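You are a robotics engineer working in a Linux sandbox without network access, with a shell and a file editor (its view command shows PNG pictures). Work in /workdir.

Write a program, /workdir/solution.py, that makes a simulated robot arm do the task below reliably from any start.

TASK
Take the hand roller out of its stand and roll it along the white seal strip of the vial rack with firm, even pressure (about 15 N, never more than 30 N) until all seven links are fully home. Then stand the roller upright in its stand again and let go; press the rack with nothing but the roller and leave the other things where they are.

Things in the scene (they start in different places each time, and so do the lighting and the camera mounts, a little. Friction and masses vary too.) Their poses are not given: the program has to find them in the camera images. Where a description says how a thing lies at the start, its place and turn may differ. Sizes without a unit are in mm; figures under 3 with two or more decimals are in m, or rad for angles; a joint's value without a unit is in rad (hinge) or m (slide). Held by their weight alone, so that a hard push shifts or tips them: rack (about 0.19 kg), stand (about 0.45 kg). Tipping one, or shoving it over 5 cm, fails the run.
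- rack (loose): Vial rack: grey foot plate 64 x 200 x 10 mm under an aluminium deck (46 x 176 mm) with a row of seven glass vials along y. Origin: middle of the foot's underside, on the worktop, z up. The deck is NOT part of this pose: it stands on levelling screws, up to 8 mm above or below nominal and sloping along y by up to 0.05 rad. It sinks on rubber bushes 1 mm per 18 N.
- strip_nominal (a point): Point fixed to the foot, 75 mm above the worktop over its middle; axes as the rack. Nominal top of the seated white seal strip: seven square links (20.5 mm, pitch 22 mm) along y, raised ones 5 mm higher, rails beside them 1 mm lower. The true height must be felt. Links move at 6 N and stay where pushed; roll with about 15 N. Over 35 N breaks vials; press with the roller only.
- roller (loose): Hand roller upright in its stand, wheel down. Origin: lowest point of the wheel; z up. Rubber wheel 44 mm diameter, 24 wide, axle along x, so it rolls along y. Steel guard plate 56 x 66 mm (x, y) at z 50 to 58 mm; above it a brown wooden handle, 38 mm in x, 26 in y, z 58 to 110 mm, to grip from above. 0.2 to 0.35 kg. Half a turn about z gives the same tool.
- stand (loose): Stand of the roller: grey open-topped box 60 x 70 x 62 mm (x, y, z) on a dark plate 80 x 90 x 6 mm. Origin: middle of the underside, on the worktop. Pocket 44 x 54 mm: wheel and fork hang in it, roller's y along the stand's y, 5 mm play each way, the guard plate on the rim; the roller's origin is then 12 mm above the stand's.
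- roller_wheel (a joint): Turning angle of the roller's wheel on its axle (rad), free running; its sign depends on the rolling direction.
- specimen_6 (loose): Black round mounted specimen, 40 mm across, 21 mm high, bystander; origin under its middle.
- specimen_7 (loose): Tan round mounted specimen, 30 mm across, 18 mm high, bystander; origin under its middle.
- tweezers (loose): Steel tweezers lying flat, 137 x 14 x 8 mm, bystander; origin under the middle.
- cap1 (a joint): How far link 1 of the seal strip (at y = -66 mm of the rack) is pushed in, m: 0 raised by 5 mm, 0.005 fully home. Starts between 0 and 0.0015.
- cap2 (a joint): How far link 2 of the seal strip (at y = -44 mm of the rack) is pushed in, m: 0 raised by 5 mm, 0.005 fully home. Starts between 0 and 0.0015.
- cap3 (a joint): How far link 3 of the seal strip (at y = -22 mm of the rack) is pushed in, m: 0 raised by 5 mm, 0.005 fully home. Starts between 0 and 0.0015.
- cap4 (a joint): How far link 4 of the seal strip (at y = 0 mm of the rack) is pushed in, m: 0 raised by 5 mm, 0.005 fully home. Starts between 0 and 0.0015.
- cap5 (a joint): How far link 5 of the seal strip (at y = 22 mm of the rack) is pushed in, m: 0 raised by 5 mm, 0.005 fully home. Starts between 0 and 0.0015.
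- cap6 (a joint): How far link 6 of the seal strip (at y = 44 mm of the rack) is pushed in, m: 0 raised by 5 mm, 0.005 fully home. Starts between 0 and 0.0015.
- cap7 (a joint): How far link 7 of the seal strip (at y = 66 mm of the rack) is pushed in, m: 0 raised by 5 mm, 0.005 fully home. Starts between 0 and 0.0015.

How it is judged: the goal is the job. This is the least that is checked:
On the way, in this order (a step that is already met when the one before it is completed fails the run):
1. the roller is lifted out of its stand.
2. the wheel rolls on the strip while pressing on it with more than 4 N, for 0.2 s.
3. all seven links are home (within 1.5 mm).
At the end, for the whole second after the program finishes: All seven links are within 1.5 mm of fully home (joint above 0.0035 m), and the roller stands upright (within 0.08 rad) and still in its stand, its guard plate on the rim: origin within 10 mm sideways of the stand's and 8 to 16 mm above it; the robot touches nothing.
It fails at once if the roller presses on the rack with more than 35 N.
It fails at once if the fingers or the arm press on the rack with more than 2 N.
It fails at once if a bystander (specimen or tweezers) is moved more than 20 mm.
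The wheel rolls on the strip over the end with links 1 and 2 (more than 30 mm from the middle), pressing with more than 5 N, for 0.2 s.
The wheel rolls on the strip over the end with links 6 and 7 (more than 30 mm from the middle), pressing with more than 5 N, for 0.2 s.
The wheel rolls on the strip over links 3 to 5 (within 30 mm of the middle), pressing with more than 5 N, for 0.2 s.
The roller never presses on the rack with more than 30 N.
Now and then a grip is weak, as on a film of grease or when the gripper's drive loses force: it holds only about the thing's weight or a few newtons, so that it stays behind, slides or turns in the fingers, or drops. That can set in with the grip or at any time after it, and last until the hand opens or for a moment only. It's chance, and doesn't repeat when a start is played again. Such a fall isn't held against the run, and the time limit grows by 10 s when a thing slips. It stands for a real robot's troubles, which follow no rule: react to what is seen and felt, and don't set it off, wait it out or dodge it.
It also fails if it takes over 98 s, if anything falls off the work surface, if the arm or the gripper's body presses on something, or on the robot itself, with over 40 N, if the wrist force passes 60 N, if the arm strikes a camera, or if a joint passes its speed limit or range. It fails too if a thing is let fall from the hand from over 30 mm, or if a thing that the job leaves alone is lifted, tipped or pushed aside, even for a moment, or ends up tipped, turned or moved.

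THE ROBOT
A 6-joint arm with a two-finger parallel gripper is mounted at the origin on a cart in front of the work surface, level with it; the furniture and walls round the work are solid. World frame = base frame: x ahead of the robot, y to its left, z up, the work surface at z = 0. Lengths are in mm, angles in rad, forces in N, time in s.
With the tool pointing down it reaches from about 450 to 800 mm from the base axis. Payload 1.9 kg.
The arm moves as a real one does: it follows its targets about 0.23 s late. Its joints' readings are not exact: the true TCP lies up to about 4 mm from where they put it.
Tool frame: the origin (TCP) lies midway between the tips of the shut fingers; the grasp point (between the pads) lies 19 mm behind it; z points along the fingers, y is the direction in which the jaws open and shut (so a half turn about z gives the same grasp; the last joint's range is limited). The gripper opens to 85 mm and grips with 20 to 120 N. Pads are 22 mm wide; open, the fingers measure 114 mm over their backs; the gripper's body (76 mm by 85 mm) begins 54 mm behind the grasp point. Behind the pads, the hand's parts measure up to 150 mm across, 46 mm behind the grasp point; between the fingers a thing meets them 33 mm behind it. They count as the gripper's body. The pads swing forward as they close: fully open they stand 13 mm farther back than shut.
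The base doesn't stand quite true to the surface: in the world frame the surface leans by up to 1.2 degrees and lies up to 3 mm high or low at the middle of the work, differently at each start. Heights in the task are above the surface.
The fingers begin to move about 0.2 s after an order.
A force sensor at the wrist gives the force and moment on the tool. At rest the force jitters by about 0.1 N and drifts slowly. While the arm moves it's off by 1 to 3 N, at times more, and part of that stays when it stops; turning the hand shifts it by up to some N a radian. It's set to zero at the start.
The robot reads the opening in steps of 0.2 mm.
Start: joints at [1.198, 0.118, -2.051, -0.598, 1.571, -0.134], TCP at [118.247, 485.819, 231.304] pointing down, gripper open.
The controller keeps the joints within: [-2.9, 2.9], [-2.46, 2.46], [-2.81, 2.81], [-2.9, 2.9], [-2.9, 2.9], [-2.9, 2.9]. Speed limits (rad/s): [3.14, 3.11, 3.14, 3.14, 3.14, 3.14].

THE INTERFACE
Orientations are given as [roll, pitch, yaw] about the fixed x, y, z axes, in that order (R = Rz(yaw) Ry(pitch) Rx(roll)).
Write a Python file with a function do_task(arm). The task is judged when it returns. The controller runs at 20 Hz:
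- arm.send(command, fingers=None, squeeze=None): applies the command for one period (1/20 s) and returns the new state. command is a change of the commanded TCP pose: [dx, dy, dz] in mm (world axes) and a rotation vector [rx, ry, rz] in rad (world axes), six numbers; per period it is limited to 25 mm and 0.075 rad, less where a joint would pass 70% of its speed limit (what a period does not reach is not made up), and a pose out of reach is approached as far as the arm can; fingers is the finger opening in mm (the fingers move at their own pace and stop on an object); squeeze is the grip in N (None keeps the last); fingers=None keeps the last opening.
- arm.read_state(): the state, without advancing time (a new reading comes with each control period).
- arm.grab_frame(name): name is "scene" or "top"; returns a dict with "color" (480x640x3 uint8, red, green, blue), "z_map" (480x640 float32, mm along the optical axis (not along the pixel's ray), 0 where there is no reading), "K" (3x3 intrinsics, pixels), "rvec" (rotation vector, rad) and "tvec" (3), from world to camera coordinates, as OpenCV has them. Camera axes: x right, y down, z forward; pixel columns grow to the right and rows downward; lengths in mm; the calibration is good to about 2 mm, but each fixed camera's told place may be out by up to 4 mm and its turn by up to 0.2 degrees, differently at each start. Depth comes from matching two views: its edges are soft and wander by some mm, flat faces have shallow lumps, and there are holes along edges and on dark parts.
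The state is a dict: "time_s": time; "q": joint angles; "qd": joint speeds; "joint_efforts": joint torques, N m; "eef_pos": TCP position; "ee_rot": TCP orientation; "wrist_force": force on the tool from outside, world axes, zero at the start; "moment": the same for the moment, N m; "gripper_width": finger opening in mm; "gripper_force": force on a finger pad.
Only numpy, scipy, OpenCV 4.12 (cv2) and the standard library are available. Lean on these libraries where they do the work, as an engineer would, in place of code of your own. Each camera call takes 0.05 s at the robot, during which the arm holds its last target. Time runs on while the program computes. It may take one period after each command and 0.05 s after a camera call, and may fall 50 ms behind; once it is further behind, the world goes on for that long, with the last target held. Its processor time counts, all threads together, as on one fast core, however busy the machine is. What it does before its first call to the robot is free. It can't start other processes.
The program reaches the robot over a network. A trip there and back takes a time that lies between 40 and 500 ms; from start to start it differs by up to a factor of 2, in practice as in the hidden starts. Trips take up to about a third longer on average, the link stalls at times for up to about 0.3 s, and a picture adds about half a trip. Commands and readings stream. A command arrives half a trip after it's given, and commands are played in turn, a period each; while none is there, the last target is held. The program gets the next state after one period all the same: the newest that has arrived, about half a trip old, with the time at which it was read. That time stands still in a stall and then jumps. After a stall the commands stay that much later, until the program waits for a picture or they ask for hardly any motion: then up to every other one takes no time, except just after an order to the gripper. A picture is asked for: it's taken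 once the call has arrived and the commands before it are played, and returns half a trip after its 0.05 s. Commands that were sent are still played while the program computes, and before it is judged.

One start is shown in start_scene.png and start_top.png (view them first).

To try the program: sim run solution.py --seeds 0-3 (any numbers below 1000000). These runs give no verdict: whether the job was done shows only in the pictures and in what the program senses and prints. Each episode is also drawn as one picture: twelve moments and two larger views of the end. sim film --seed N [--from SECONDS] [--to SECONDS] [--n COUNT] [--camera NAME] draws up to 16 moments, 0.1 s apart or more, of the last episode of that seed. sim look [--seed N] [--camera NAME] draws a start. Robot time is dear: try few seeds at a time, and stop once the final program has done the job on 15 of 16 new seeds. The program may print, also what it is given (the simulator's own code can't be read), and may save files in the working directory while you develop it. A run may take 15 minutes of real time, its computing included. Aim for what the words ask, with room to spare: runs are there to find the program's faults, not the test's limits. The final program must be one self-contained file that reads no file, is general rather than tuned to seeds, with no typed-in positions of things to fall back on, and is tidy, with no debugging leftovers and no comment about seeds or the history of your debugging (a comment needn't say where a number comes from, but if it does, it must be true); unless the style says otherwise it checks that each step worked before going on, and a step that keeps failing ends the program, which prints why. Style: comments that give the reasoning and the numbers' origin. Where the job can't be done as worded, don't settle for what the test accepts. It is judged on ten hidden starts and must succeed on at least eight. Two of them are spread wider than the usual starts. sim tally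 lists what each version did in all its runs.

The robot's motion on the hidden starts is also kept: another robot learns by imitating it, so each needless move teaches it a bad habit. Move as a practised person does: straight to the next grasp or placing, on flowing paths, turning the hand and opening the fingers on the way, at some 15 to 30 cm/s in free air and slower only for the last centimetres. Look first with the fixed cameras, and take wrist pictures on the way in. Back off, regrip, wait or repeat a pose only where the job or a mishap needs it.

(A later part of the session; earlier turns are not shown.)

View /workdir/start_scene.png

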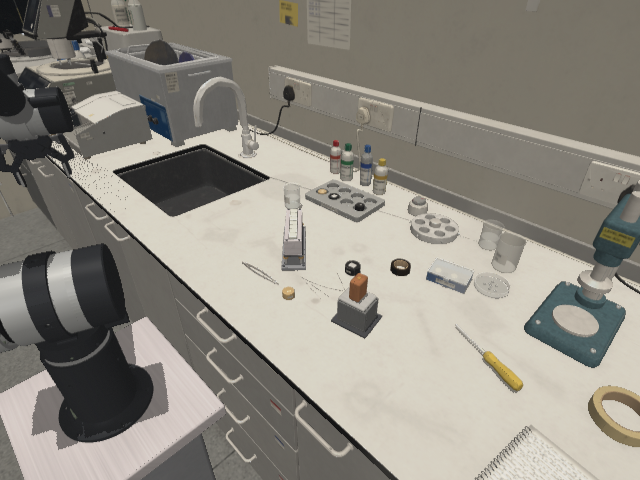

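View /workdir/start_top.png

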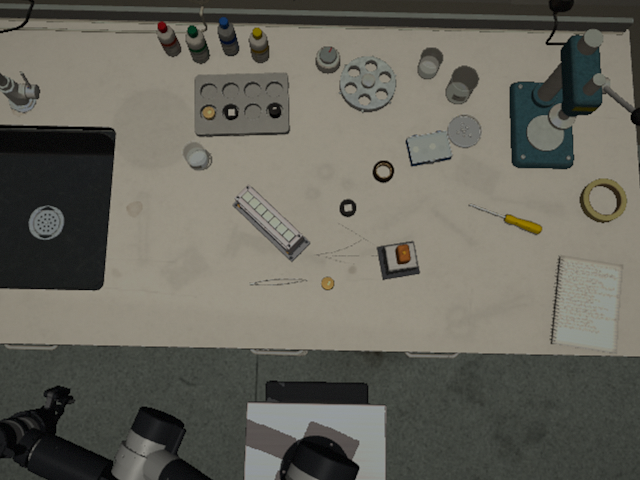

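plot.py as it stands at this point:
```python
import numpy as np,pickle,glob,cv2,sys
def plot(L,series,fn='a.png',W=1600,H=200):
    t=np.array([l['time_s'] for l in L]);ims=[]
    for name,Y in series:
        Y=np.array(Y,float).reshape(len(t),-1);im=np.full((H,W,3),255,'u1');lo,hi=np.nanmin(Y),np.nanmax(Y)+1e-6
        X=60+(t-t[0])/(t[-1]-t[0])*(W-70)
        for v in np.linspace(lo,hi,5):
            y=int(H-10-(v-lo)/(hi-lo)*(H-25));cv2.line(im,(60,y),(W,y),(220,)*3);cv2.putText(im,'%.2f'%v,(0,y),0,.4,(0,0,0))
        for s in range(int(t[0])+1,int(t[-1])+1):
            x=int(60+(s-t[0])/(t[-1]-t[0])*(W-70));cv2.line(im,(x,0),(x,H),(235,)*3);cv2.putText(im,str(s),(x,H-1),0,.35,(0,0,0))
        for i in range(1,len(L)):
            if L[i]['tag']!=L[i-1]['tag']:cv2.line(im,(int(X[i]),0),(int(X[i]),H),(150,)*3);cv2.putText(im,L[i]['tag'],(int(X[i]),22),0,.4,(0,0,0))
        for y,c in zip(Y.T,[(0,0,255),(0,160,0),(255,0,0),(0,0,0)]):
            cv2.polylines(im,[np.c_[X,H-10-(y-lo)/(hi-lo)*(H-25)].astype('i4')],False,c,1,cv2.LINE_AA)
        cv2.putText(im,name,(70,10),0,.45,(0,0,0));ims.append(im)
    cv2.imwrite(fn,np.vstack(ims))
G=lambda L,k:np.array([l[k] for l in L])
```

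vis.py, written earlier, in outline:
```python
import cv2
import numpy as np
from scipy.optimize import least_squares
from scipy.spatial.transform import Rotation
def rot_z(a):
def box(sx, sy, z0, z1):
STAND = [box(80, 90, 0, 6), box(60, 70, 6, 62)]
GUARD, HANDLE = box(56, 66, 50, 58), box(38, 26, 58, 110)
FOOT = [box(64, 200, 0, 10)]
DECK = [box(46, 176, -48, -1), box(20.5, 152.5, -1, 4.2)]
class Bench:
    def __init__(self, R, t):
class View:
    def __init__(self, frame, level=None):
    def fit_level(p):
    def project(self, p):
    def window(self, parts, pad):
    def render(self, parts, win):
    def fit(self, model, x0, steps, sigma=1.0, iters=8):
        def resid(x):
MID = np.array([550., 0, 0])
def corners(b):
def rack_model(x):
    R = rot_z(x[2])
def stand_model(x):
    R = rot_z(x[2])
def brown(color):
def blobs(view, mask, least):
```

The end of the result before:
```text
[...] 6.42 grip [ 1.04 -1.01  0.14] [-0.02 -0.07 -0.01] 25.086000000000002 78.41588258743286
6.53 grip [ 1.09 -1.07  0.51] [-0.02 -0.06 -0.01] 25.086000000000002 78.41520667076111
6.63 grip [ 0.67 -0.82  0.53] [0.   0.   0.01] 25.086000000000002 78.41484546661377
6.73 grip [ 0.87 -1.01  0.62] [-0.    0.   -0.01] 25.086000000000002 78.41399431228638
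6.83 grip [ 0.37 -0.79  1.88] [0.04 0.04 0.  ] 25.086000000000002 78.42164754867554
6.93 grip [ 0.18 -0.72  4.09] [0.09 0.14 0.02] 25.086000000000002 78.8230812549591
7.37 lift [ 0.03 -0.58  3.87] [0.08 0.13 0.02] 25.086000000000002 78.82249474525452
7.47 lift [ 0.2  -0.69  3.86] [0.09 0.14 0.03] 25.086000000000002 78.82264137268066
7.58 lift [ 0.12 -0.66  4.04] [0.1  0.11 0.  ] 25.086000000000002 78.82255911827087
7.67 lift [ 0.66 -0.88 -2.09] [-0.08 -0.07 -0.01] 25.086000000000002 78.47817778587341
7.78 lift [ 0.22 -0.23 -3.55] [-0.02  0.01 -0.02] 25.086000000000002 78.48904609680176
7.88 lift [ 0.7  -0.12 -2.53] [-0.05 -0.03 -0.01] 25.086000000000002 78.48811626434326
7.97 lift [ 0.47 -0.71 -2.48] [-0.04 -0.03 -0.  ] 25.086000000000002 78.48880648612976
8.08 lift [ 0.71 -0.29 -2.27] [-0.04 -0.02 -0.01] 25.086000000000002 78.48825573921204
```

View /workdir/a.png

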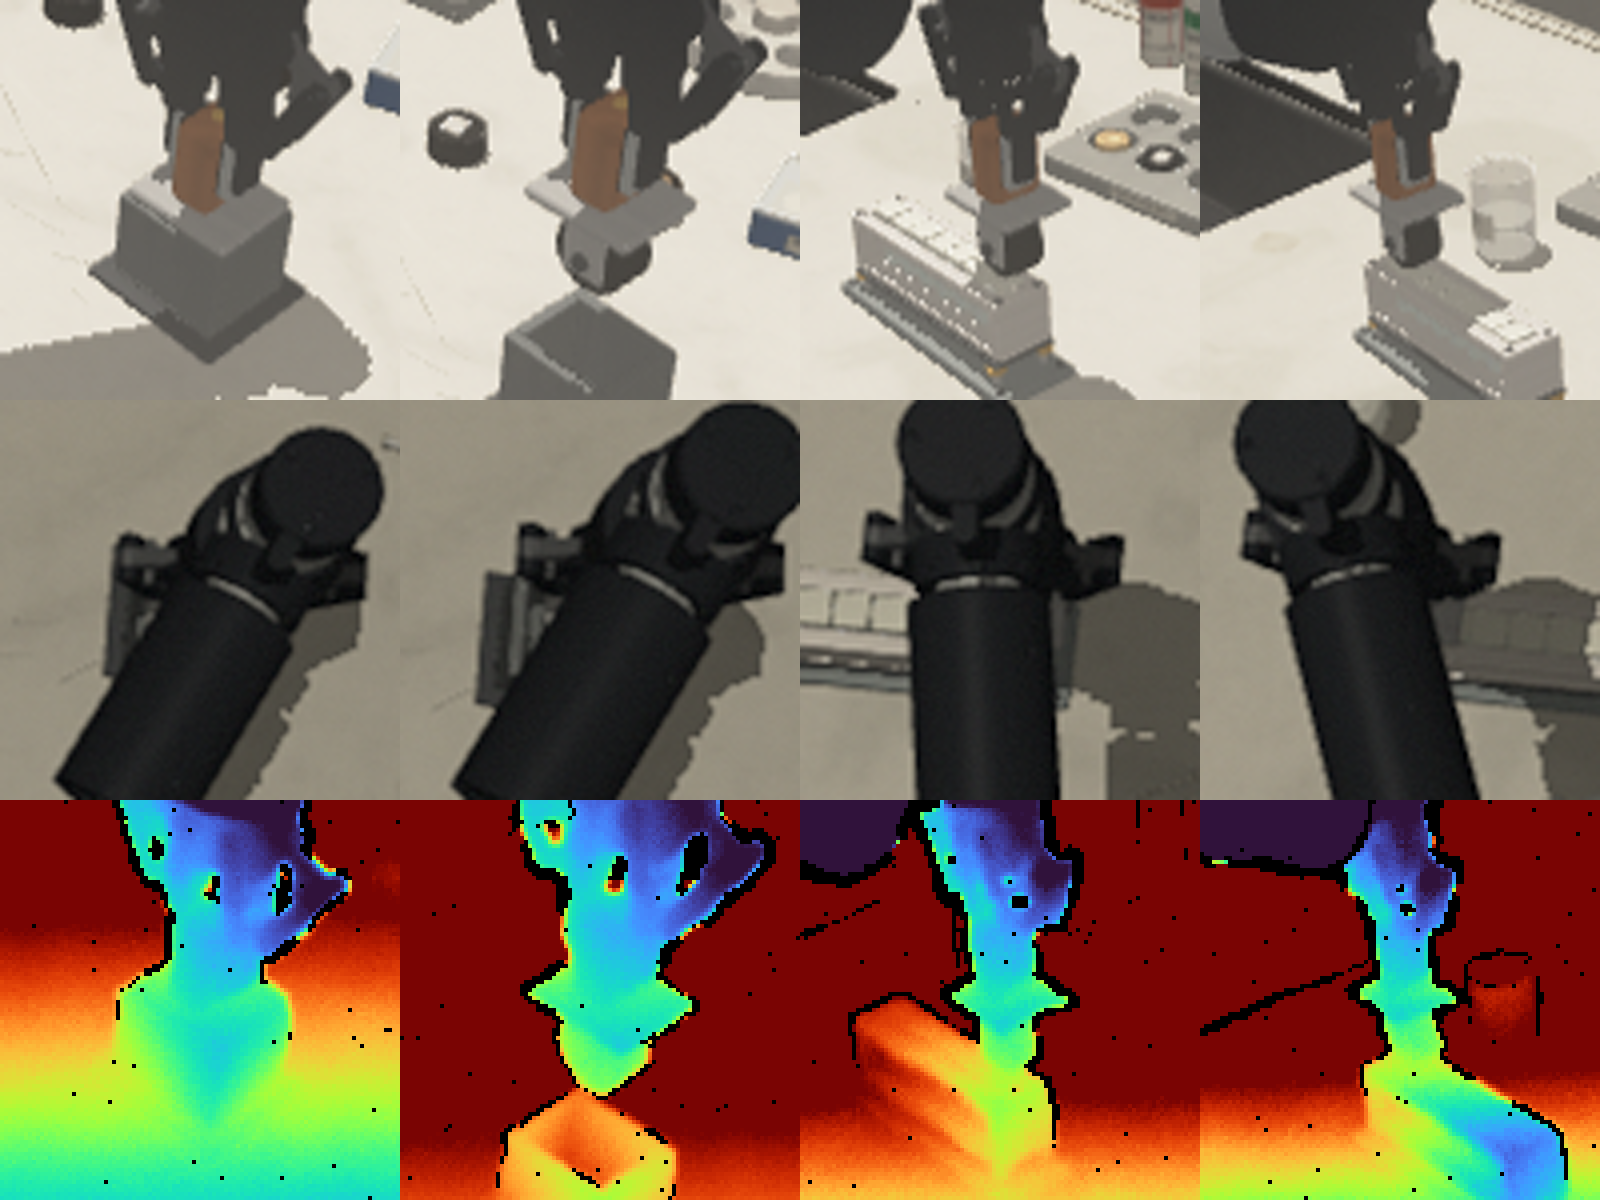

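```bash
cd /workdir; cat > kin.py <<'E'
from plot import *
from scipy.optimize import least_squares
from scipy.spatial.transform import Rotation as Ro
L,F=pickle.load(open(sorted(glob.glob('logs/e*'))[0],'rb'))
q=G(L,'q');p=G(L,'eef_pos');print(q[::60].round(2))
best=[]
for s2 in(1,-1):
  for s3 in(1,-1):
    def fk(x,q):
        a=s2*q[:,1];b=a+s3*q[:,2]
        r=x[0]*np.sin(a)+x[1]*np.sin(b)+x[2];z=x[0]*np.cos(a)+x[1]*np.cos(b)+x[3]
        return np.c_[r*np.cos(q[:,0])-x[4]*np.sin(q[:,0]),r*np.sin(q[:,0])+x[4]*np.cos(q[:,0]),z]
    r=least_squares(lambda x:(fk(x,q)-p).ravel(),[500,400,200,0,60]);print(s2,s3,r.x.round(1),np.std(r.fun))
from vis import *
i,s,t,sl,tl,rk,st=F[1];V=View(s,sl);p=L[i-1]['pos']
c=V.project(p-[0,0,25])[0].astype(int)-30;S=14
im=cv2.resize(V.color[c[1]:c[1]+60,c[0]:c[0]+60,::-1],None,fx=S,fy=S,interpolation=cv2.INTER_CUBIC);im0=im.copy()
off=np.array([-3,-2,0]);R=rot_z(st[2]);o=p-[0,0,67]+off
def dr(P,col):cv2.polylines(im,[((V.project(P@R.T+o)-c+.5)*S).astype('i4')],True,col)
dr(corners(GUARD)[[1,3,7,5]],(0,0,255));a=np.linspace(0,6.28,30)
for x in(-12,12):dr(np.c_[a*0+x,22*np.cos(a),22+22*np.sin(a)],(0,255,0))
dr(corners(box(34,24,12,50))[[0,1,3,2]],(255,0,0))
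cv2.imwrite('a.png',np.hstack([im0,im]))
E
python3 kin.py
```

View /workdir/a.png

```text
[[ 1.2   0.12 -2.05 -0.6   1.57 -0.13]
 [ 0.09  0.13 -2.16 -0.72  1.58 -0.25]
 [-0.56  0.61 -1.99 -1.02  1.58 -0.49]
 [-0.4   0.34 -1.96 -0.73  1.58 -0.33]
 [ 0.07  0.45 -1.91 -0.79  1.58  0.16]
 [ 0.07  0.46 -1.91 -0.81  1.58  0.16]
 [ 0.07  0.47 -1.92 -0.81  1.58  0.16]
 [ 0.11  0.48 -1.89 -0.81  1.58  0.2 ]
 [ 0.16  0.5  -1.86 -0.79  1.58  0.25]
 [ 0.21  0.52 -1.82 -0.78  1.58  0.3 ]
 [ 0.26  0.55 -1.77 -0.76  1.58  0.35]
 [ 0.29  0.51 -1.68 -0.62  1.58  0.37]
 [-0.53  0.57 -2.01 -1.    1.58 -0.46]
 [-0.52  0.6  -2.02 -1.04  1.58 -0.46]]
1 1 [262.1 -45.5 411.2 -78.2  69.5] 17.619212966826204
1 -1 [359.  298.9 206.9  44.6  69.5] 0.9130543091046619
-1 1 [-64.7 188.4 672.2 342.1  69.5] 23.739713446513292
-1 -1 [-187.2 -139.9  624.8  331.9   69.5] 22.09047686848833
```

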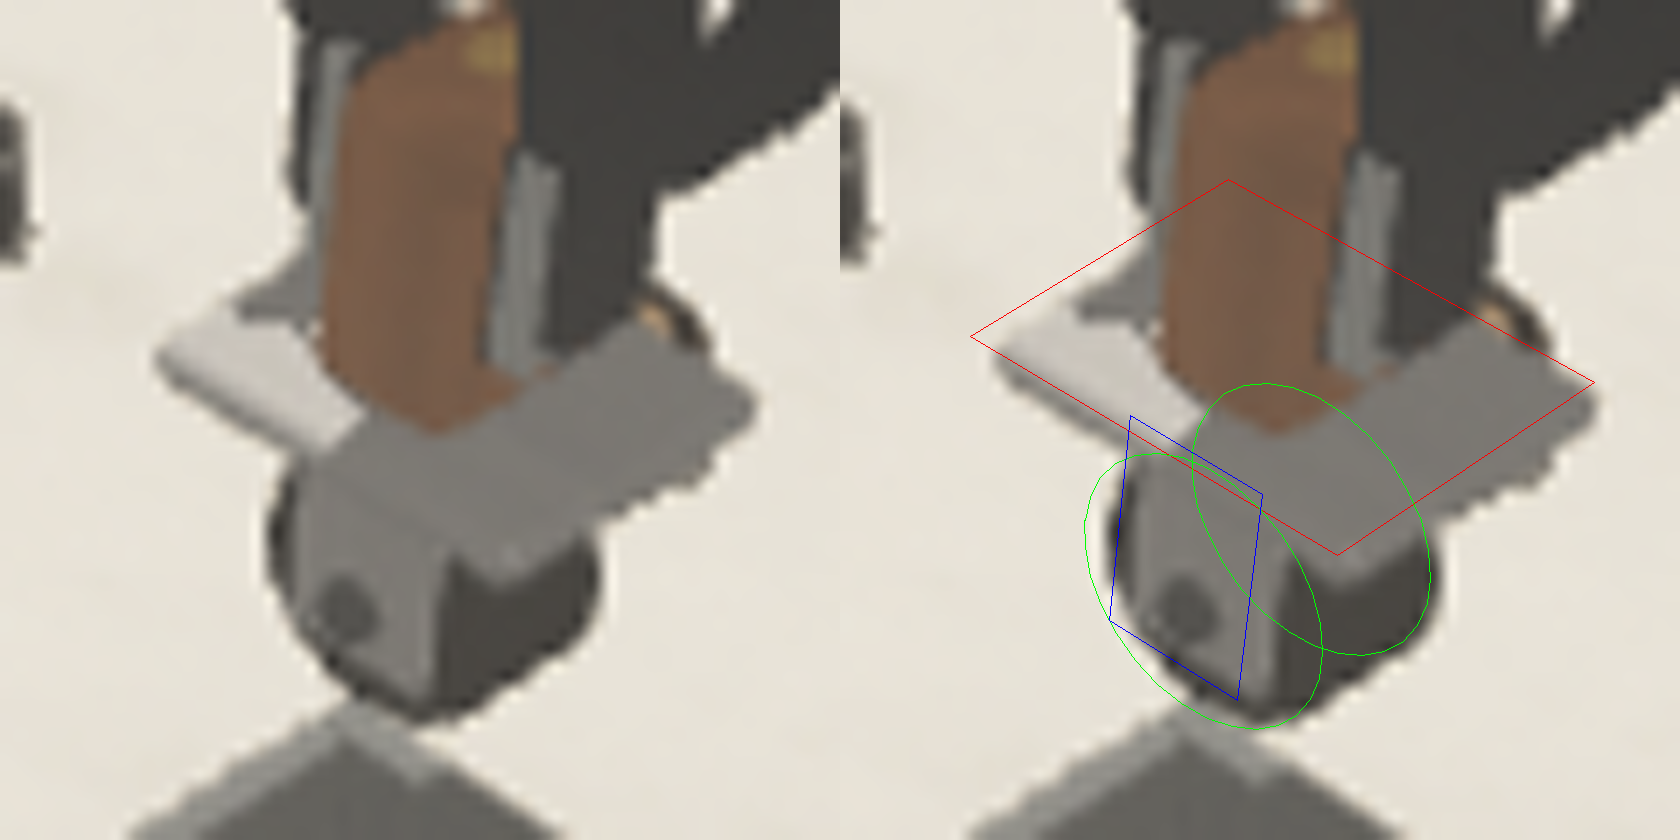

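```bash
cd /workdir; cat > solution.py <<'E'
"""Roll the seal strip of a vial rack home with a hand roller, then put the roller back.

Both fixed cameras find the rack and the roller's stand, by fitting box models to their
depth maps. The strip's height and slope are felt with the wrist's force sensor. Before the
wheel meets the strip or the stand, the scene camera checks how the roller sits in the hand.

Units are mm, rad, N and s. All poses are in the bench frame: the world frame, levelled so
that the worktop is z = 0. Sizes of things come from the task's description unless a
comment says otherwise.
"""
import itertools

import cv2
import numpy as np
from scipy.interpolate import BSpline
from scipy.spatial.transform import Rotation

cv2.setNumThreads(1)  # the time of all threads is charged, so more of them gain nothing

DT = 0.05
UP = np.array([0.0, 0.0, 1.0])
PIVOT = np.array([550.0, 0.0, 0.0])  # a point within reach about which the worktop is levelled

RIM = 62.0            # top of the stand
SEAT = 12.0           # height of the roller's origin when it stands in the stand
RAISED = 4.2          # a link starts 3.5 to 5 mm above its seat
LINKS = 22.0 * np.arange(-3, 4)
# Fingertips above the roller's origin: 9 mm clear of the guard plate, and the handle's top
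# 9 mm clear of the palm, which leaves room both ways for the cameras' and the arm's errors.
GRIP_HEIGHT = 67.0
SQUEEZE = 80.0        # holds the 15 N push by friction several times over
OPEN = 29.0           # opening beyond the handle's width on the way in: 14 mm on each side
# The handle can slide 43 mm before it leaves the pads. The roller is carried this far above
# whatever it is to meet, so that even a slide not yet noticed knocks nothing.
HOVER = 42.0
CARRY = 150.0         # the roller's origin at the top of a carry; the rack is at most 93 high

PRESS = 15.0
FIRM = 10.0           # the links' 6 N plus the force sensor's error of up to 3 N
# Measured on this arm, pressing on the rack: 10 N per mm of the arm's own reading.
STIFFNESS = 10.0
# mm/s per N. With that stiffness the loop crosses over at 1.5 rad/s, which is stable
# with the 0.35 s from command to reading that was measured, and still with twice that.
FORCE_GAIN = 0.15
ROLL_SPEED = 28.0
FREE_SPEED = 290.0
ACCELERATION = 700.0
TURN = 280.0          # mm of path that a radian of turn counts for: about 1 rad/s at most
TRIES = 4


class Failed(Exception):
    """A step that can't be mended: the program ends."""


class Lost(Exception):
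    """The roller is not in the fingers."""


# ---------------------------------------------------------------- shapes

def turn(x=0.0, y=0.0, z=0.0):
    return Rotation.from_rotvec([x, y, z]).as_matrix()


def nearest_half_turn(angle, to):
    """Rack, stand, roller and grasp are all the same after half a turn."""
    return to + (angle - to + np.pi / 2) % np.pi - np.pi / 2


def box(size_x, size_y, z0, z1, x=0.0, y=0.0):
    return np.array([[x - size_x / 2, y - size_y / 2, z0],
                     [x + size_x / 2, y + size_y / 2, z1]], np.float32)


def corners(b):
    return np.array(list(itertools.product(*b.T)))


def inside(points, boxes, margin):
    return np.any([np.all((points > lo - margin) & (points < hi + margin), axis=-1)
                   for lo, hi in boxes], axis=0)


STAND = [box(80, 90, 0, 6), box(8, 70, 6, RIM, x=-26), box(8, 70, 6, RIM, x=26),
         box(60, 8, 6, RIM, y=-31), box(60, 8, 6, RIM, y=31)]
# Guard plate, handle, fork (sized from pictures), and three boxes for the round wheel.
ROLLER = [box(56, 66, 50, 58), box(38, 26, 58, 110), box(34, 26, 10, 50),
          box(24, 42, 12, 32), box(24, 20, 1, 43), box(24, 33, 5.5, 38.5)]
HANDLE_MIDDLE = np.array([0.0, 0.0, 84.0])
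HANDLE_WIDTH = (38.0, 26.0)  # along the roller's x and y
FOOT = [box(64, 200, 0, 10)]
# Deck and raised strip, from the seated strip's top; the deck's depth is from pictures.
DECK = [box(46, 176, -48, -1), box(20.5, 152.5, -1, RAISED)]


def finger_boxes(opening):
    """In the hand's frame: origin at the TCP, y along the jaws, z back towards the wrist."""
    return [box(22, 14, 0, 50, y=side * (opening / 2 + 7)) for side in (-1, 1)]


# A model is a list of parts, and a part is (rotation, position, boxes).

def rack_model(p):
    x, y, yaw, height, slope = p
    return [(turn(z=yaw), np.array([x, y, 0]), FOOT),
            (turn(z=yaw) @ turn(x=slope), np.array([x, y, height]), DECK)]


def stand_model(p):
    return [(turn(z=p[2]), np.array([p[0], p[1], 0]), STAND)]


def seated_model(p):
    return [(turn(z=p[2]), np.array([p[0], p[1], SEAT]), ROLLER[:2])]


def full_stand_model(p):
    return stand_model(p) + seated_model(p)


# The fits' difference steps: each moves an outline by about half a pixel.
RACK_STEPS = (1.5, 1.5, 0.015, 1.0, 0.01)
STAND_STEPS = (1.5, 1.5, 0.04)


# ---------------------------------------------------------------- seeing

class Level:
    """The bench frame: where the worktop lies in the world."""

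    def __init__(self, tilt, origin):
        self.tilt, self.origin = tilt, origin

    @classmethod
    def fit(cls, points):
        x, y, z = points.T
        # Within reach, and within what a lean of 1.2 degrees and the cameras' errors allow.
        p = points[(x > 380) & (x < 800) & (abs(y) < 400) & (abs(z) < 25)]
        if len(p) < 500:
            raise Failed("the worktop is not in view")
        terms = np.c_[p[:, :2] - PIVOT[:2], np.ones(len(p))]
        keep = np.ones(len(p), bool)
        for tolerance in (10, 6, 5, 5):  # down to twice the depth noise, shedding low things
            c = np.linalg.lstsq(terms[keep], p[keep, 2], rcond=None)[0]
            keep = abs(terms @ c - p[:, 2]) < tolerance
        return cls(turn(x=c[1], y=-c[0]), PIVOT + c[2] * UP)

    def to_bench(self, point):
        return (point - self.origin) @ self.tilt + PIVOT


class View:
    """One picture, with a ray and a point in the bench frame for each pixel."""

    def __init__(self, frame, level=None):
        self.color = frame["color"]
        self.depth = np.asarray(frame["z_map"], np.float32)
        self.valid = self.depth > 0
        self.K = K = np.asarray(frame["K"], float)
        R = cv2.Rodrigues(np.asarray(frame["rvec"], float))[0]
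        eye = -R.T @ np.ravel(frame["tvec"])
        v, u = np.indices(self.depth.shape, np.float32)
        rays = np.stack([(u - K[0, 2]) / K[0, 0], (v - K[1, 2]) / K[1, 1], np.ones_like(u)], -1)
        self.level = level or Level.fit(
            (rays[::3, ::3] * self.depth[::3, ::3, None]).reshape(-1, 3) @ R + eye)
        self.R = R @ self.level.tilt
        self.eye = self.level.to_bench(eye)
        self.rays = rays.astype(np.float32) @ self.R.astype(np.float32)
        self.points = self.rays * self.depth[..., None] + self.eye.astype(np.float32)

    def brown(self):
        """Ratios of colours, which the lighting changes far less than their brightness."""
        r, g, b = np.moveaxis(self.color.astype(np.float32), -1, 0)
        return (r > 1.25 * g) & (r > 1.6 * b) & (r > 25)

    def work_area(self):
        x, y = self.points[..., 0], self.points[..., 1]
        return self.valid & (x > 280) & (np.hypot(x, y) < 880)  # the reach, generously

    def window(self, parts, pad):
        points = np.vstack([corners(b) @ R.T + t for R, t, boxes in parts for b in boxes])
        image = (points - self.eye) @ self.R.T @ self.K.T
        uv = image[:, :2] / image[:, 2:]
        size = np.array(self.depth.shape[::-1])
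        lo = np.clip(uv.min(0) - pad, 0, size - 2).astype(int)
        hi = np.clip(uv.max(0) + pad + 1, lo + 2, size).astype(int)
        return np.s_[lo[1]:hi[1], lo[0]:hi[0]]


class Patch:
    """A window of a view, in which a model's depth is compared with the depth seen."""

    def __init__(self, view, window, others=(), far=np.inf):
        """`others` are parts that stay put; whatever lies beyond `far` is just background."""
        self.eye = view.eye
        self.points = view.points[window]
        self.seen = np.minimum(view.depth[window], far)
        self.use = view.valid[window].copy()
        self.rays = np.ascontiguousarray(view.rays[window].reshape(-1, 3).T)
        self.background = np.minimum(-self.eye[2] / self.rays[2], far).astype(np.float32)
        self.background = self.render(others).ravel()

    def render(self, parts):
        """Depth of the nearest box along each ray, by the slab method."""
        depth = self.background
        for R, t, boxes in parts:
            inverse = 1 / (R.T.astype(np.float32) @ self.rays + np.float32(1e-9))
            eye = ((self.eye - t) @ R).astype(np.float32)
            for lo, hi in boxes:
                a, b = (lo - eye)[:, None] * inverse, (hi - eye)[:, None] * inverse
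                enter, leave = np.minimum(a, b).max(0), np.maximum(a, b).min(0)
                depth = np.where((enter < leave) & (enter < depth), enter, depth)
        return depth.reshape(self.seen.shape)

    def errors(self, parts):
        # Blurred by a pixel, as the camera's own depth edges are.
        return (cv2.GaussianBlur(self.render(parts), (0, 0), 1.0) - self.seen)[self.use]

    def cover(self, parts):
        """Shares of the parts' outline where they are seen, and where the view is clear."""
        depth = self.render(parts)
        outline = depth < self.background.reshape(depth.shape)
        clear = outline & self.use & (self.seen > depth - 15)
        count = max(outline.sum(), 1)
        return (clear & (self.seen < depth + 15)).sum() / count, clear.sum() / count


def misfit(patches, parts):
    return sum(np.minimum(abs(p.errors(parts)), 25).sum() for p in patches)


def fit(patches, model, start, steps):
    """Robust Gauss-Newton. Rendered outlines move by whole pixels, so it needs the coarse
    central differences given in `steps`, not a library solver's tiny ones."""
    def errors(q):
        parts = model(q)
        return np.concatenate([patch.errors(parts) for patch in patches])

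    p = np.array(start, float)
    for _ in range(10):
        r = errors(p)
        J = np.array([(errors(p + s) - errors(p - s)) / 2 for s in np.diag(steps)])
        weighted = J / (1 + (r / 12) ** 2)  # Cauchy: beyond 12 mm it is something else
        move = np.clip(np.linalg.solve(weighted @ J.T + np.eye(len(p)), -weighted @ r), -3, 3)
        p += move * steps
        if abs(move).max() < 0.1:
            break
    return p


def refine(view, model, start, steps, others=()):
    """The model's fitted parameters, or None if too little of it is seen there."""
    patch = Patch(view, view.window(model(start), 7), others)
    patch.use &= patch.seen > patch.render(model(start)) - 100  # not the arm, in front of it
    p = fit([patch], model, start, steps)
    return p if patch.cover(model(p))[0] > 0.55 else None


def blobs(mask, least):
    """Connected regions of at least `least` pixels, the largest first."""
    _, labels, stats, _ = cv2.connectedComponentsWithStats(mask.astype(np.uint8))
    areas = stats[1:, cv2.CC_STAT_AREA]
    return [labels == i + 1 for i in np.argsort(-areas) if areas[i] >= least]


def outline(points):
    """Middle, length, width and direction of the length of the rectangle round the points."""
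    middle, (a, b), angle = cv2.minAreaRect(np.ascontiguousarray(points[:, :2], np.float32))
    return middle, max(a, b), min(a, b), np.radians(angle) + (0 if a > b else np.pi / 2)


def spot_rack(top):
    """Rough pose of the flat-topped thing that is most like the deck in size."""
    z = top.points[..., 2]
    found = []
    # The deck's top lies at 75 +- 12 mm, and covers about 1500 pixels.
    for blob in blobs(top.work_area() & (z > 54) & (z < 100), 600):
        middle, length, width, heading = outline(top.points[blob])
        pose = [*middle, nearest_half_turn(heading - np.pi / 2, 0), np.median(z[blob]), 0]
        found.append((np.hypot(length - 178, width - 50), pose))  # soft edges add a little
    error, pose = min(found, default=(np.inf, None))
    return pose if error < 30 else None


def spot_stand(top):
    """Rough pose of the stand, from the brown top of the handle that stands in it."""
    z = top.points[..., 2]
    for blob in blobs(top.work_area() & top.brown() & (abs(z - SEAT - 110) < 16), 60):
        middle, length, width, heading = outline(top.points[blob])
        if np.hypot(length - 38, width - 26) > 16:
            continue
        # So small an outline gives a poor angle; the whole model tells x from y safely.
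        poses = [[*middle, nearest_half_turn(heading + a, 0)]
                 for a in np.arange(12) * np.pi / 12]
        patch = Patch(top, top.window(full_stand_model(poses[0]), 10))
        pose = min(poses, key=lambda p: misfit([patch], full_stand_model(p)))
        if patch.cover(full_stand_model(pose))[0] > 0.55:
            return pose
    return None


class Eyes:
    """The two fixed cameras, and what they have seen of the rack and the stand."""

    def __init__(self, arm):
        self.arm = arm
        for _ in range(TRIES):
            views = {name: View(arm.grab_frame(name)) for name in ("top", "scene")}
            self.rack, self.stand = spot_rack(views["top"]), spot_stand(views["top"])
            if self.rack is not None and self.stand is not None:
                break
        else:
            raise Failed("can't find the " + ("rack" if self.rack is None else "roller"))
        self.first = views["top"]
        self.levels = {name: view.level for name, view in views.items()}
        tilts = Rotation.from_matrix([level.tilt for level in self.levels.values()])
        self.bench = Level(tilts.mean().as_matrix(),
                           np.mean([level.origin for level in self.levels.values()], axis=0))

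        # The cameras err by some mm each, independently, so their mean is the best guess.
        racks = {name: refine(view, rack_model, self.rack, RACK_STEPS,
                              full_stand_model(self.stand)) for name, view in views.items()}
        stands = {name: refine(view, full_stand_model, self.stand, STAND_STEPS,
                               rack_model(self.rack)) for name, view in views.items()}
        self.rack = self.mean(racks.values(), "rack")
        self.stand = self.mean(stands.values(), "stand")
        # Each camera is then shifted to agree with that mean in its later pictures.
        for name, level in self.levels.items():
            shifts = [seen[:2] - agreed[:2] for seen, agreed in
                      ((racks[name], self.rack), (stands[name], self.stand)) if seen is not None]
            if shifts:
                level.origin = level.origin + np.r_[np.mean(shifts, axis=0), 0]

    @staticmethod
    def mean(fits, name):
        fits = [p for p in fits if p is not None]
        if not fits:
            raise Failed(f"what was taken for the {name} doesn't have its shape")
        return np.mean(fits, axis=0)

    def look(self, name):
        return View(self.arm.grab_frame(name), self.levels[name])

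    def surroundings(self):
        return rack_model(self.rack) + stand_model(self.stand)

    def held_roller(self, view, hand_R, hand_at, hold, opening):
        """The roller's pose in the hand's frame, or None if it can't be made out.

        Between flat pads it can shift and turn about the jaws' axis, and nothing else."""
        hold_R, hold_at = hold
        centre = hold_at + hold_R @ [0, 0, 50]  # turned about its middle, shift and turn part

        def in_hand(p):
            swing = turn(y=p[3])
            return swing @ hold_R, centre + p[:3] + swing @ (hold_at - centre)

        def model(p):
            R, at = in_hand(p)
            return [(hand_R @ R, hand_at + hand_R @ at, ROLLER),
                    (hand_R, hand_at + hand_R[:, 1] * p[1], finger_boxes(opening))]

        # It slides along the fingers, and turns about the pads, 35 mm from its middle.
        starts = [np.array([-35 * np.sin(a), 0, z, a])
                  for z in (8, 0, -8, -16, -24, -32, -40) for a in (-0.4, -0.2, 0, 0.2, 0.4)]
        window = view.window([model(p)[0] for p in starts], 4)
        patch = Patch(view, window, self.surroundings(), (hand_at - view.eye) @ view.R[2] + 110)
        behind_tips = (patch.points - hand_at) @ hand_R[:, 2]
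        patch.use &= (behind_tips < 25) | (patch.seen < view.depth[window])  # not hand or arm
        start = min(starts, key=lambda p: misfit([patch], model(p)))
        p = fit([patch], model, start, (1.5, 1.5, 1.5, 0.04))
        R, at, _ = model(p)[0]
        if patch.cover([(R, at, ROLLER[:1] + ROLLER[2:])])[0] < 0.5:
            return None
        return in_hand(p)

    def standing_roller(self, view):
        """The roller's (x, y, yaw) if it is seen upright in its stand, else None."""
        def model(p):
            return [(turn(z=p[2]), np.array([p[0], p[1], p[3]]), ROLLER[:2])]

        p = refine(view, model, [*self.stand, SEAT], (*STAND_STEPS, 1.0), self.surroundings())
        # The pocket's play and the fit's error; on the rim or askew it stands much higher.
        if p is None or np.hypot(*(p[:2] - self.stand[:2])) > 12 or abs(p[3] - SEAT) > 5:
            return None
        return p[:3]

    def fallen_roller(self, views):
        """Pose of the roller wherever it has come to lie, or None."""
        top = views[0]
        new_brown = top.work_area() & top.brown() & ~cv2.dilate(
            (self.first.brown() & (self.first.points[..., 2] < 100)).astype(np.uint8),
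            np.ones((3, 3))).astype(bool)
        for blob in blobs(new_brown & (top.points[..., 2] > 6), 50)[:2]:
            handle = np.median(top.points[blob], axis=0) - 13 * UP  # half its thickness down
            around = [(np.eye(3), handle, [box(190, 190, -30, 50)])]
            patches = [Patch(v, v.window(around, 2), self.surroundings()) for v in views]

            def model_from(R0):
                def model(p):
                    R = turn(*p[3:]) @ R0
                    return [(R, p[:3] - R @ [0, 0, 54], ROLLER)]
                return model

            # On a side it rests on the guard's edge and either end, up to 0.37 rad off level.
            # The steeper guesses are for a roller that leans on something.
            guesses = [turn(z=heading) @ turn(y=np.pi / 2 + rise) @ turn(z=side)
                       for heading in np.arange(16) * np.pi / 8
                       for rise in (-1.2, -0.7, -0.3, 0, 0.3) for side in (0, np.pi / 2)]
            starts = [(model_from(R), np.r_[handle - R @ (HANDLE_MIDDLE - 54 * UP), 0, 0, 0])
                      for R in guesses]
            starts.sort(key=lambda s: misfit(patches[:1], s[0](s[1])))
            fits = [model(fit(patches, model, p, (1.5,) * 3 + (0.04,) * 3))
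                    for model, p in starts[:5]]
            best = min(fits, key=lambda parts: misfit(patches, parts))
            if patches[0].cover(best)[0] > 0.6:
                return best[0][:2]
        return None


# ---------------------------------------------------------------- moving

# A hand pose is [x, y, z, lean about x, lean about y, yaw]; all angles zero is pointing down.

def hand_rotation(pose):
    return turn(x=pose[3], y=pose[4]) @ turn(z=pose[5])


def natural_yaw(at):
    """The yaw at which the last joint is at zero: the base's angle, which the start pose
    shows to be the TCP's bearing less a sideways offset of the wrist of 67 mm."""
    return np.arctan2(at[1], at[0]) - 67 / np.hypot(at[0], at[1])


def hand_pose(R, at):
    lean = Rotation.align_vectors([R[:, 2]], [UP])[0]
    spin = lean.as_matrix().T @ R
    middle = natural_yaw(at)
    yaw = middle + (np.arctan2(spin[1, 0], spin[0, 0]) - middle + np.pi) % (2 * np.pi) - np.pi
    return np.r_[at, lean.as_rotvec()[:2], yaw]


def shifted(pose, by):
    return np.r_[pose[:3] + by, pose[3:]]


def backed_off(pose, distance):
    return shifted(pose, hand_rotation(pose)[:, 2] * distance)


def timed_path(points, speed):
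    """A pose for each period along a quadratic spline. The path runs straight as far as the
    middle between points in line, and rounds the corners from there."""
    degree = min(2, len(points) - 1)
    knots = np.r_[[0] * degree, np.linspace(0, 1, len(points) - degree + 1), [1] * degree]
    path = BSpline(knots, np.array(points), degree)(np.linspace(0, 1, 300))
    legs = np.diff(path * [1, 1, 1, TURN, TURN, TURN], axis=0)
    ds = np.linalg.norm(legs, axis=1) + 1e-9
    s = np.r_[0, np.cumsum(ds)]
    bend = np.linalg.norm(np.diff(legs / ds[:, None], axis=0), axis=1) / ds[1:] + 1e-9
    v2 = np.r_[0, np.minimum(speed ** 2, 1.5 * ACCELERATION / bend), 0]
    gain = 2 * ACCELERATION * s
    v2 = np.minimum.accumulate(v2 - gain) + gain
    v2 = np.minimum.accumulate((v2 + gain)[::-1])[::-1] - gain
    v = np.sqrt(np.maximum(v2, 1e-9))
    t = np.r_[0, np.cumsum(2 * ds / (v[1:] + v[:-1]))]
    ticks = np.linspace(0, t[-1], int(t[-1] / DT) + 2)[1:]
    return np.array([np.interp(ticks, t, column) for column in path.T]).T


class Hand:
    """The arm, commanded and read in the bench frame."""

    def __init__(self, arm, bench):
        self.arm, self.bench = arm, bench
        self.time = None
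        self.zero = np.zeros(3)
        self.holding = 0.0  # width of what the fingers should be holding
        self.read(arm.read_state())
        self.pose = hand_pose(self.R, self.at)  # the commanded pose

    def read(self, state):
        self.fresh = state["time_s"] != self.time  # a stalled link repeats its last reading
        self.time = state["time_s"]
        self.at = self.bench.to_bench(np.asarray(state["eef_pos"], float))
        tool = Rotation.from_euler("xyz", state["ee_rot"]).as_matrix()
        self.R = self.bench.tilt.T @ tool @ np.diag([1, -1, -1])
        self.force = np.asarray(state["wrist_force"]) @ self.bench.tilt - self.zero
        self.opening, self.pinch = state["gripper_width"], state["gripper_force"]

    def tare(self):
        """Zero the force here, with the roller's weight and the sensor's drift so far."""
        self.zero, self.force = self.zero + self.force, np.zeros(3)

    def step(self, pose, **grip):
        spin = Rotation.from_matrix(hand_rotation(pose) @ hand_rotation(self.pose).T)
        tilt = self.bench.tilt
        command = np.r_[tilt @ (pose[:3] - self.pose[:3]), tilt @ spin.as_rotvec()]
        self.pose = np.array(pose)
        self.read(self.arm.send(command, **grip))
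        if self.opening < self.holding - 10:
            self.holding = 0.0
            raise Lost("the roller slipped out of the fingers")

    def move(self, *points, speed=FREE_SPEED, stop_at=np.inf, **grip):
        """Follow a path. If pushed up with more than `stop_at`, stop and return False."""
        for pose in timed_path([self.pose, *points], speed):
            self.step(pose, **grip)
            grip = {}
            if self.force[2] > stop_at:
                self.halt()
                return False
        return True

    def halt(self):
        """Take back the part of a descent that the arm has not yet made."""
        while self.pose[2] < self.at[2]:
            self.step(shifted(self.pose, min(self.at[2] - self.pose[2] + 0.5, 20) * UP))

    def settle(self, within):
        """Wait for the lagging arm to come within that many mm of its target."""
        for _ in range(30):
            if np.linalg.norm(self.at - self.pose[:3]) < within:
                return
            self.step(self.pose)
        self.pose = hand_pose(self.R, self.at)  # the controller has cut a command short

    def open(self, opening):
        self.holding = 0.0
        self.step(self.pose, fingers=opening)
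        for _ in range(40):
            if self.opening > opening - 3:
                return
            self.step(self.pose)
        raise Failed("the fingers don't open")

    def close(self, width):
        """Grip; True if the fingers stop at about that width, with their full force."""
        self.step(self.pose, fingers=0, squeeze=SQUEEZE)
        for _ in range(30):
            if self.pinch > SQUEEZE / 2 and abs(self.opening - width) < 4:
                self.holding = width
                return True
            if self.opening < width - 10:
                break
            self.step(self.pose)
        return False

    def feel_down(self, force, lead, floor):
        """Descend until pushed up with `force`; False if the height `floor` comes first.

        The command leads the arm's reading by at most `lead` mm, and by less as the force
        builds up. That bounds the force, whatever the delay and however hard the contact.
        A slow creep adds the last newtons, which the joints' friction would withhold."""
        for _ in range(500):
            if self.force[2] > force:
                return True
            if self.at[2] < floor:
                break
            short = PRESS - self.force[2]
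            z = self.at[2] - lead * min(short / PRESS, 1)
            if self.fresh and self.force[2] > 8:
                z = min(z, self.pose[2] - FORCE_GAIN * short * DT)
            self.step(shifted(self.pose, np.clip(z - self.pose[2], -0.6, 0) * UP))
        return False


# ---------------------------------------------------------------- the job

class Job:
    def __init__(self, arm):
        self.eyes = Eyes(arm)
        self.hand = Hand(arm, self.eyes.bench)
        self.hold = None    # rotation and position of the roller in the hand's frame
        self.doubt = False  # whether the roller may sit otherwise than `hold` says
        # Five spots on each link, and whether the wheel has passed over each firmly.
        self.spots = LINKS[:, None] + np.linspace(-6, 6, 5)
        self.pressed = np.zeros(self.spots.shape, bool)

    def run(self):
        standing = self.eyes.stand
        for _ in range(TRIES):
            try:
                if standing is None:
                    self.pick_up_fallen()
                else:
                    self.take(standing)
                    self.seal()
                self.put_back()
            except Lost as mishap:
                print(f"{self.hand.time:.1f} s: {mishap}")
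                self.hand.move(shifted(self.hand.pose, max(170 - self.hand.pose[2], 1) * UP),
                               fingers=HANDLE_WIDTH[1] + OPEN)
            standing = self.eyes.standing_roller(self.look())
            if standing is not None and not self.links_left().size:
                return
        raise Failed("the roller keeps slipping, or won't stand in its stand")

    def look(self):
        """A scene picture once the arm is all but still. The arm hides the top camera's view."""
        self.hand.settle(4)
        view = self.eyes.look("scene")
        self.hand.read(self.hand.arm.read_state())
        return view

    def pose_for(self, yaw, at):
        """The hand's pose that puts the held roller upright at that place."""
        R = turn(z=yaw) @ self.hold[0].T
        return hand_pose(R, at - R @ self.hold[1])

    def check_hold(self, view):
        """See whether the roller has moved in the fingers, and allow for it from now on."""
        hand = self.hand
        seen = self.eyes.held_roller(view, hand.R, hand.at, self.hold, hand.opening)
        if seen is None:
            self.doubt = True
            return
        shift = seen[1] + seen[0] @ [0, 0, 30] - self.hold[1] - self.hold[0] @ [0, 0, 30]
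        angle = Rotation.from_matrix(seen[0] @ self.hold[0].T).magnitude()
        print("HOLD", shift.round(1), round(angle, 3))
        if np.hypot(shift[0], shift[2]) > 4.5 or angle > 0.12:
            print(f"{hand.time:.1f} s: the roller has moved in the fingers")
            self.hold, self.doubt = seen, True
        else:
            self.hold[1][1] += 0.7 * shift[1]

    def reach(self, grasp, width):
        """Come in along the fingers, opening them on the way, and grip."""
        hand = self.hand
        points = [backed_off(grasp, 115), backed_off(grasp, 20), grasp]
        if hand.pose[2] < 165:  # the fingertips must clear the standing handle
            points.insert(0, shifted(hand.pose, (190 - hand.pose[2]) * UP))
        elif np.linalg.norm(grasp[:2] - hand.pose[:2]) > 200:
            # The arm can't point down near its base, so a long way round keeps its distance.
            via = (hand.pose + points[0]) / 2
            distance = np.hypot(*via[:2])
            via[:2] *= max(1, 2 * 450 / distance - 1)
            points.insert(0, via)
        hand.tare()
        arrived = hand.move(*points, stop_at=15, fingers=width + OPEN)
        hand.settle(6)  # it makes the last mm while the fingers get going
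        if not (arrived and hand.close(width)):
            hand.open(width + OPEN)
            hand.move(backed_off(hand.pose, 60))
            raise Lost("no firm grip on the handle")

    def take(self, standing):
        x, y, yaw = standing
        # Of the two half turns, the one that suits the last joint at stand and rack alike.
        rack = self.eyes.rack
        swing = nearest_half_turn(rack[2], yaw) - yaw
        yaw = nearest_half_turn(yaw, (natural_yaw(standing) + natural_yaw(rack) - swing) / 2)
        self.hold, self.doubt = (np.eye(3), -GRIP_HEIGHT * UP), False
        self.reach(self.pose_for(yaw, np.array([x, y, SEAT])), HANDLE_WIDTH[1])

    def carry(self, yaw, at):
        """One arc: straight up until the wheel is clear of the stand, over, and down."""
        hand = self.hand
        goal = self.pose_for(yaw, at)
        height = hand.pose[2] + (hand_rotation(hand.pose) @ self.hold[1])[2]
        points = [shifted(hand.pose, (CARRY - height) * UP),
                  shifted(goal, (CARRY - at[2]) * UP), goal]
        if height < RIM:
            points.insert(0, shifted(hand.pose, 15 * UP))
        hand.move(*points)

    def roller_yaw(self, yaw):
        """Of a thing's two half turns, the one nearer to how the roller is held now."""
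        R = hand_rotation(self.hand.pose) @ self.hold[0]
        return nearest_half_turn(yaw, np.arctan2(R[1, 0], R[0, 0]))

    # ------------------------------------------------------------ the strip

    def on_strip(self, s, above=0.0):
        """The point `s` along the seated strip, as the cameras have it."""
        R, at, _ = rack_model(self.eyes.rack)[1]
        return at + R[:, 1] * s + above * UP

    def along_strip(self, hand_at):
        wheel = hand_at + hand_rotation(self.hand.pose) @ self.hold[1]
        return (wheel - self.on_strip(0)) @ turn(z=self.eyes.rack[2])[:, 1]

    def links_left(self):
        return LINKS[self.pressed.sum(axis=1) < 3]

    def seal(self):
        """Roll from the end nearer the scene camera, where the arm doesn't hide the roller."""
        hand = self.hand
        start = LINKS[0] - 2  # the wheel comes down on the first link alone
        yaw = self.roller_yaw(self.eyes.rack[2])
        self.carry(yaw, self.on_strip(start, RAISED + HOVER))
        self.check_hold(self.look())
        hand.tare()
        # The heights seen are good to about 4 mm, so feeling begins 7 mm above the link.
        near = self.pose_for(yaw, self.on_strip(start, RAISED + (14 if self.doubt else 7)))
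        hand.move(near, speed=120, stop_at=5)
        seat = self.pose_for(yaw, self.on_strip(start))[2]
        print("SEAT", seat)
        self.press(seat, slack=5)
        print("FELT", hand.at[2] + hand.force[2] / STIFFNESS - seat)

        for _ in range(2 * TRIES):
            left = self.links_left()
            if not left.size:
                return
            # Back to a link that was passed too lightly, else on to the far end.
            behind = left[0] < self.along_strip(hand.pose[:3]) - 4
            seat = self.roll(left[0] - 4 if behind else LINKS[-1] + 4)
            if seat is not None:
                print(f"{hand.time:.1f} s: the pressure has gone")
                self.press(seat, slack=1.5)
        if self.links_left().size:
            self.put_back()
            raise Failed("can't keep a firm pressure on all of the links")

    def press(self, seat, slack):
        """Bring the pressure up. `seat` is the hand's height with the wheel on the seated strip.

        If the hand sinks `slack` further than the load explains, the handle has slid up
        between the fingers. They would then lose the roller on lifting it, so they take a
        new grip while it stands on the strip."""
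        hand = self.hand
        for attempt in range(TRIES):
            # The fingertips meet the guard plate before this floor.
            floor = seat - (-self.hold[1][2] - 58) - 15
            if not hand.feel_down(PRESS - 2, 2.4, floor):
                hand.move(shifted(hand.pose, (HOVER + 30) * UP))
                self.put_back()
                raise Lost("the wheel didn't find the strip")
            sunk = seat - hand.at[2] - hand.force[2] / STIFFNESS
            if sunk < slack and hand.pinch > SQUEEZE / 2:
                return
            print(f"{hand.time:.1f} s: the handle has slid {sunk:.0f} mm; taking a new grip")
            depth = min(self.hold[1][2] + sunk, -58)
            rise = max(depth + GRIP_HEIGHT, 2)
            # Opened only a little, so that the fingers keep the roller from toppling.
            hand.open(HANDLE_WIDTH[1] + 6 + 3 * attempt)
            seat = hand.at[2] + PRESS / STIFFNESS + rise
            hand.move(shifted(hand.pose, (rise + PRESS / STIFFNESS) * UP))
            hand.settle(3)
            hand.close(HANDLE_WIDTH[1])
            hand.holding = HANDLE_WIDTH[1]
            self.hold[1][2] = depth - rise
            self.doubt, slack = True, 3
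        raise Failed("the grip stays too weak to press with")

    def roll(self, end):
        """Roll to `end` along the strip at an even pressure.

        If the pressure collapses, stop and return the hand's height for the seated strip.
        The arm answers too late for feedback alone to follow a slope, so the slope is fed
        forward. Height and force are read together, so each reading gives the strip's
        unloaded height free of any delay, and a line is fitted to those."""
        hand = self.hand
        axis = turn(z=self.eyes.rack[2])[:, 1]
        s = begin = last = self.along_strip(hand.pose[:3])
        guess = slope = 0.6 * self.eyes.rack[4]  # seen to 0.02 rad, of a range of 0.05
        felt, light, speed, was_firm = [], 0, 0.0, True
        for _ in range(600):
            force, here = hand.force[2], self.along_strip(hand.at)
            lift = 0.0
            if hand.fresh:
                if force > FIRM and was_firm:
                    self.pressed |= abs(self.spots - (here + last) / 2) < abs(here - last) / 2 + 1
                last, was_firm = here, force > FIRM
                if force > 8 or not felt:
                    felt.append((here, hand.at[2] + force / STIFFNESS))
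                mean = np.mean(felt, axis=0)
                ds, dh = (felt - mean).T
                # The guess weighs as much as the first 15 mm of readings.
                slope = (ds @ dh + 250 * guess) / (ds @ ds + 250)
                light = light + 1 if force < 8 else 0
                if light >= 3:
                    return mean[1] + slope * (here - mean[0])
                # Well above the aim, ease off three times as fast.
                lift = FORCE_GAIN * DT * (force - PRESS + 2 * max(force - 21, 0))
            if abs(here - end) < 2.5:
                return None
            # Slow while the slope is not yet known, and whenever the pressure is off.
            limit = min(ROLL_SPEED, 12 + 0.6 * abs(s - begin), 4 + 4 * abs(end - s))
            limit *= np.clip(1.6 - abs(force - PRESS) / 6, 0.2, 1)
            speed += np.clip(limit - speed, -5, 2.5)
            advance = np.clip(end - s, -speed * DT, speed * DT)
            s += advance
            hand.step(shifted(hand.pose, axis * advance + (slope * advance + lift) * UP))
        return None

    # ------------------------------------------------------------ the stand

    def put_back(self, yaw=None):
        hand, eyes = self.hand, self.eyes
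        yaw = self.roller_yaw(eyes.stand[2]) if yaw is None else yaw
        self.carry(yaw, np.r_[eyes.stand[:2], RIM + HOVER])
        for _ in range(TRIES):
            view = self.look()
            self.check_hold(view)
            seen = refine(view, stand_model, eyes.stand, STAND_STEPS, rack_model(eyes.rack))
            print("STAND", None if seen is None else (seen - eyes.stand).round(2))
            if seen is not None and np.hypot(*(seen - eyes.stand)[:2]) > 3.5:
                eyes.stand = seen
                yaw = nearest_half_turn(seen[2], yaw)
            seat = self.pose_for(yaw, np.r_[eyes.stand[:2], SEAT])
            hand.tare()
            if self.doubt:  # feel the way in, in case the fork lands on the rim
                hand.move(shifted(seat, (RIM - SEAT + 6) * UP), speed=120, stop_at=5)
                hand.feel_down(5, 3.5, seat[2] + 20)
                clear = hand.at[2] < seat[2] + 22 and hand.move(
                    shifted(seat, 6 * UP), speed=60, stop_at=5)
            else:
                clear = hand.move(shifted(seat, (RIM - SEAT + 30) * UP), shifted(seat, 40 * UP),
                                  shifted(seat, 3 * UP), speed=130, stop_at=8)
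            # The stand carries the roller once the wrist is relieved of its 2 to 3.5 N.
            if clear:
                hand.settle(3)
                hand.feel_down(3.5, 1.5, seat[2] - 14)
            print("DOWN", hand.at[2] - seat[2])
            if hand.at[2] < seat[2] + 9:
                hand.open(hand.holding + 16)
                hand.move(backed_off(hand.pose, 75))
                return
            print(f"{hand.time:.1f} s: the roller has caught on the stand's rim")
            self.doubt = True
            hand.move(shifted(seat, (RIM - SEAT + HOVER) * UP), speed=120)
        raise Failed("the roller won't go into its stand")

    # ------------------------------------------------------------ after a drop

    def pick_up_fallen(self):
        raise Failed("not yet")


def do_task(arm):
    try:
        Job(arm).run()
    except Failed as reason:
        print(f"Stopped: {reason}.")
    else:
        print("Done: all seven links were rolled firmly, and the roller is back in its stand.")
E
cat > harness.py <<'E'

# ---- development harness (not part of the solution)
import pickle as _pk, time as _tm, sys as _sys, traceback as _tb
_do=do_task
class _Arm:
    def __init__(s,a): s.a=a; s.L=[]; s.F=[]; s.n={}; s.done=False
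    def read_state(s): return s.a.read_state()
    def grab_frame(s,n):
        f=s.a.grab_frame(n); s.F.append((len(s.L),n,f,s.a.read_state())); return f
    def send(s,c,**k):
        fr=_sys._getframe(1); h=fr.f_locals['self']; names=[]
        while fr: names.append(fr.f_code.co_name); fr=fr.f_back
        names=names[:names.index('run')][::-1]; tag='.'.join(n for n in names[:3] if n not in('step','move'))
        s.n[tag]=s.n.get(tag,0)+1
        k=INJECT(s,tag,s.n[tag],h,k)
        st=s.a.send(c,**k)
        s.L.append(dict(st,tag=tag,cmd=h.pose.copy(),pos=h.bench.to_bench(st['eef_pos']),f=st['wrist_force']@h.bench.tilt-h.zero)); return st
def INJECT(s,tag,n,h,k): return k
def do_task(arm):
    a=_Arm(arm)
    try: _do(a)
    except Exception: print(_tb.format_exc())
    r=np.array([l['f'][2] for l in a.L if 'roll' in l['tag']] or [0])
    pf=[l['gripper_force'] for l in a.L if ('carry' in l['tag'] or 'roll' in l['tag'])] or [0]
    nm='logs/r%d.pkl'%(_tm.time()*1000)
    print('roll N min/mean/max %.1f %.1f %.1f sd %.1f'%(r.min(),r.mean(),r.max(),r.std()),'minpinch %.0f'%min(pf),nm)
    _pk.dump((a.L,a.F),open(nm,'wb'))
E
cat > go.sh <<'E'
cat solution.py harness.py $2 > dev.py; sim run dev.py --seeds $1
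E
cat > pl.py <<'E'
from plot import *
L,F=pickle.load(open(sys.argv[1],'rb'))
if len(sys.argv)>2:L=[l for l in L if float(sys.argv[2])<l['time_s']<float(sys.argv[3])]
for l in L:l['tag']=l['tag'].split('.')[-1]
v=np.r_[0,np.linalg.norm(np.diff(G(L,'cmd')[:,:3],axis=0),axis=1)*20]
plot(L,[('f',G(L,'f')),('m',G(L,'moment')),('grip',np.c_[G(L,'gripper_width'),G(L,'gripper_force')]),('z',np.c_[G(L,'cmd')[:,2],G(L,'pos')[:,2]]),('err',np.clip(G(L,'pos')-G(L,'cmd')[:,:3],-4,4)),('v',v)],H=190)
E
sh go.sh 1-3
```

```text
seed 1: ran (51.03 s, 0.13 s of it while the program computed)
  peaks (forces smoothed over 0.04 s; joint_speed as a share of its limit): {'wrist_N': 18.02, 'joint_speed': 0.26}
  printed:
    HOLD [ 0.6  3.2 -2.7] 0.003
    SEAT 141.14822301921623
    FELT 5.971042490237892
    HOLD [ 1.1  0.5 -1.1] 0.012
    STAND [ 0.27 -0.12 -0.  ]
    DOWN 1.1585992351518826
    Done: all seven links were rolled firmly, and the roller is back in its stand.
    roll N min/mean/max 12.8 15.5 21.0 sd 1.2 minpinch 76 logs/r1799218412847.pkl
seed 2: ran (26.85 s, 0.07 s of it while the program computed)
  peaks (forces smoothed over 0.04 s; joint_speed as a share of its limit): {'wrist_N': 18.35, 'joint_speed': 0.26}
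  printed:
    HOLD [1.2 3.  0.6] 0.015
    SEAT 146.35414078784052
    FELT 3.2633250307686694
    HOLD [ 2.5  2.4 -2. ] 0.018
    STAND [0.3  1.6  0.05]
    DOWN 1.0855312809806037
    Done: all seven links were rolled firmly, and the roller is back in its stand.
    roll N min/mean/max 12.5 14.5 21.1 sd 1.8 minpinch 79 logs/r1799218385104.pkl
seed 3: ran (28.72 s, 0.08 s of it while the program computed)
  peaks (forces smoothed over 0.04 s; joint_speed as a share of its limit): {'wrist_N': 19.99, 'joint_speed': 0.35}
  printed:
    HOLD [-2.  -0.7 -0.7] 0.032
    SEAT 141.60850006224513
    FELT 2.3640434869919886
    HOLD [ 0.  -0.  -1.3] 0.001
    STAND [ 0.11  1.4  -0.01]
    DOWN 1.2774836745663976
    Done: all seven links were rolled firmly, and the roller is back in its stand.
    roll N min/mean/max 12.8 16.8 21.9 sd 2.9 minpinch 78 logs/r1799218387120.pkl
seed 1 drawn, picture: /workdir/pics/film_12_1.png
seed 2 drawn, picture: /workdir/pics/film_12_2.png
seed 3 drawn, picture: /workdir/pics/film_12_3.png
3 run
```

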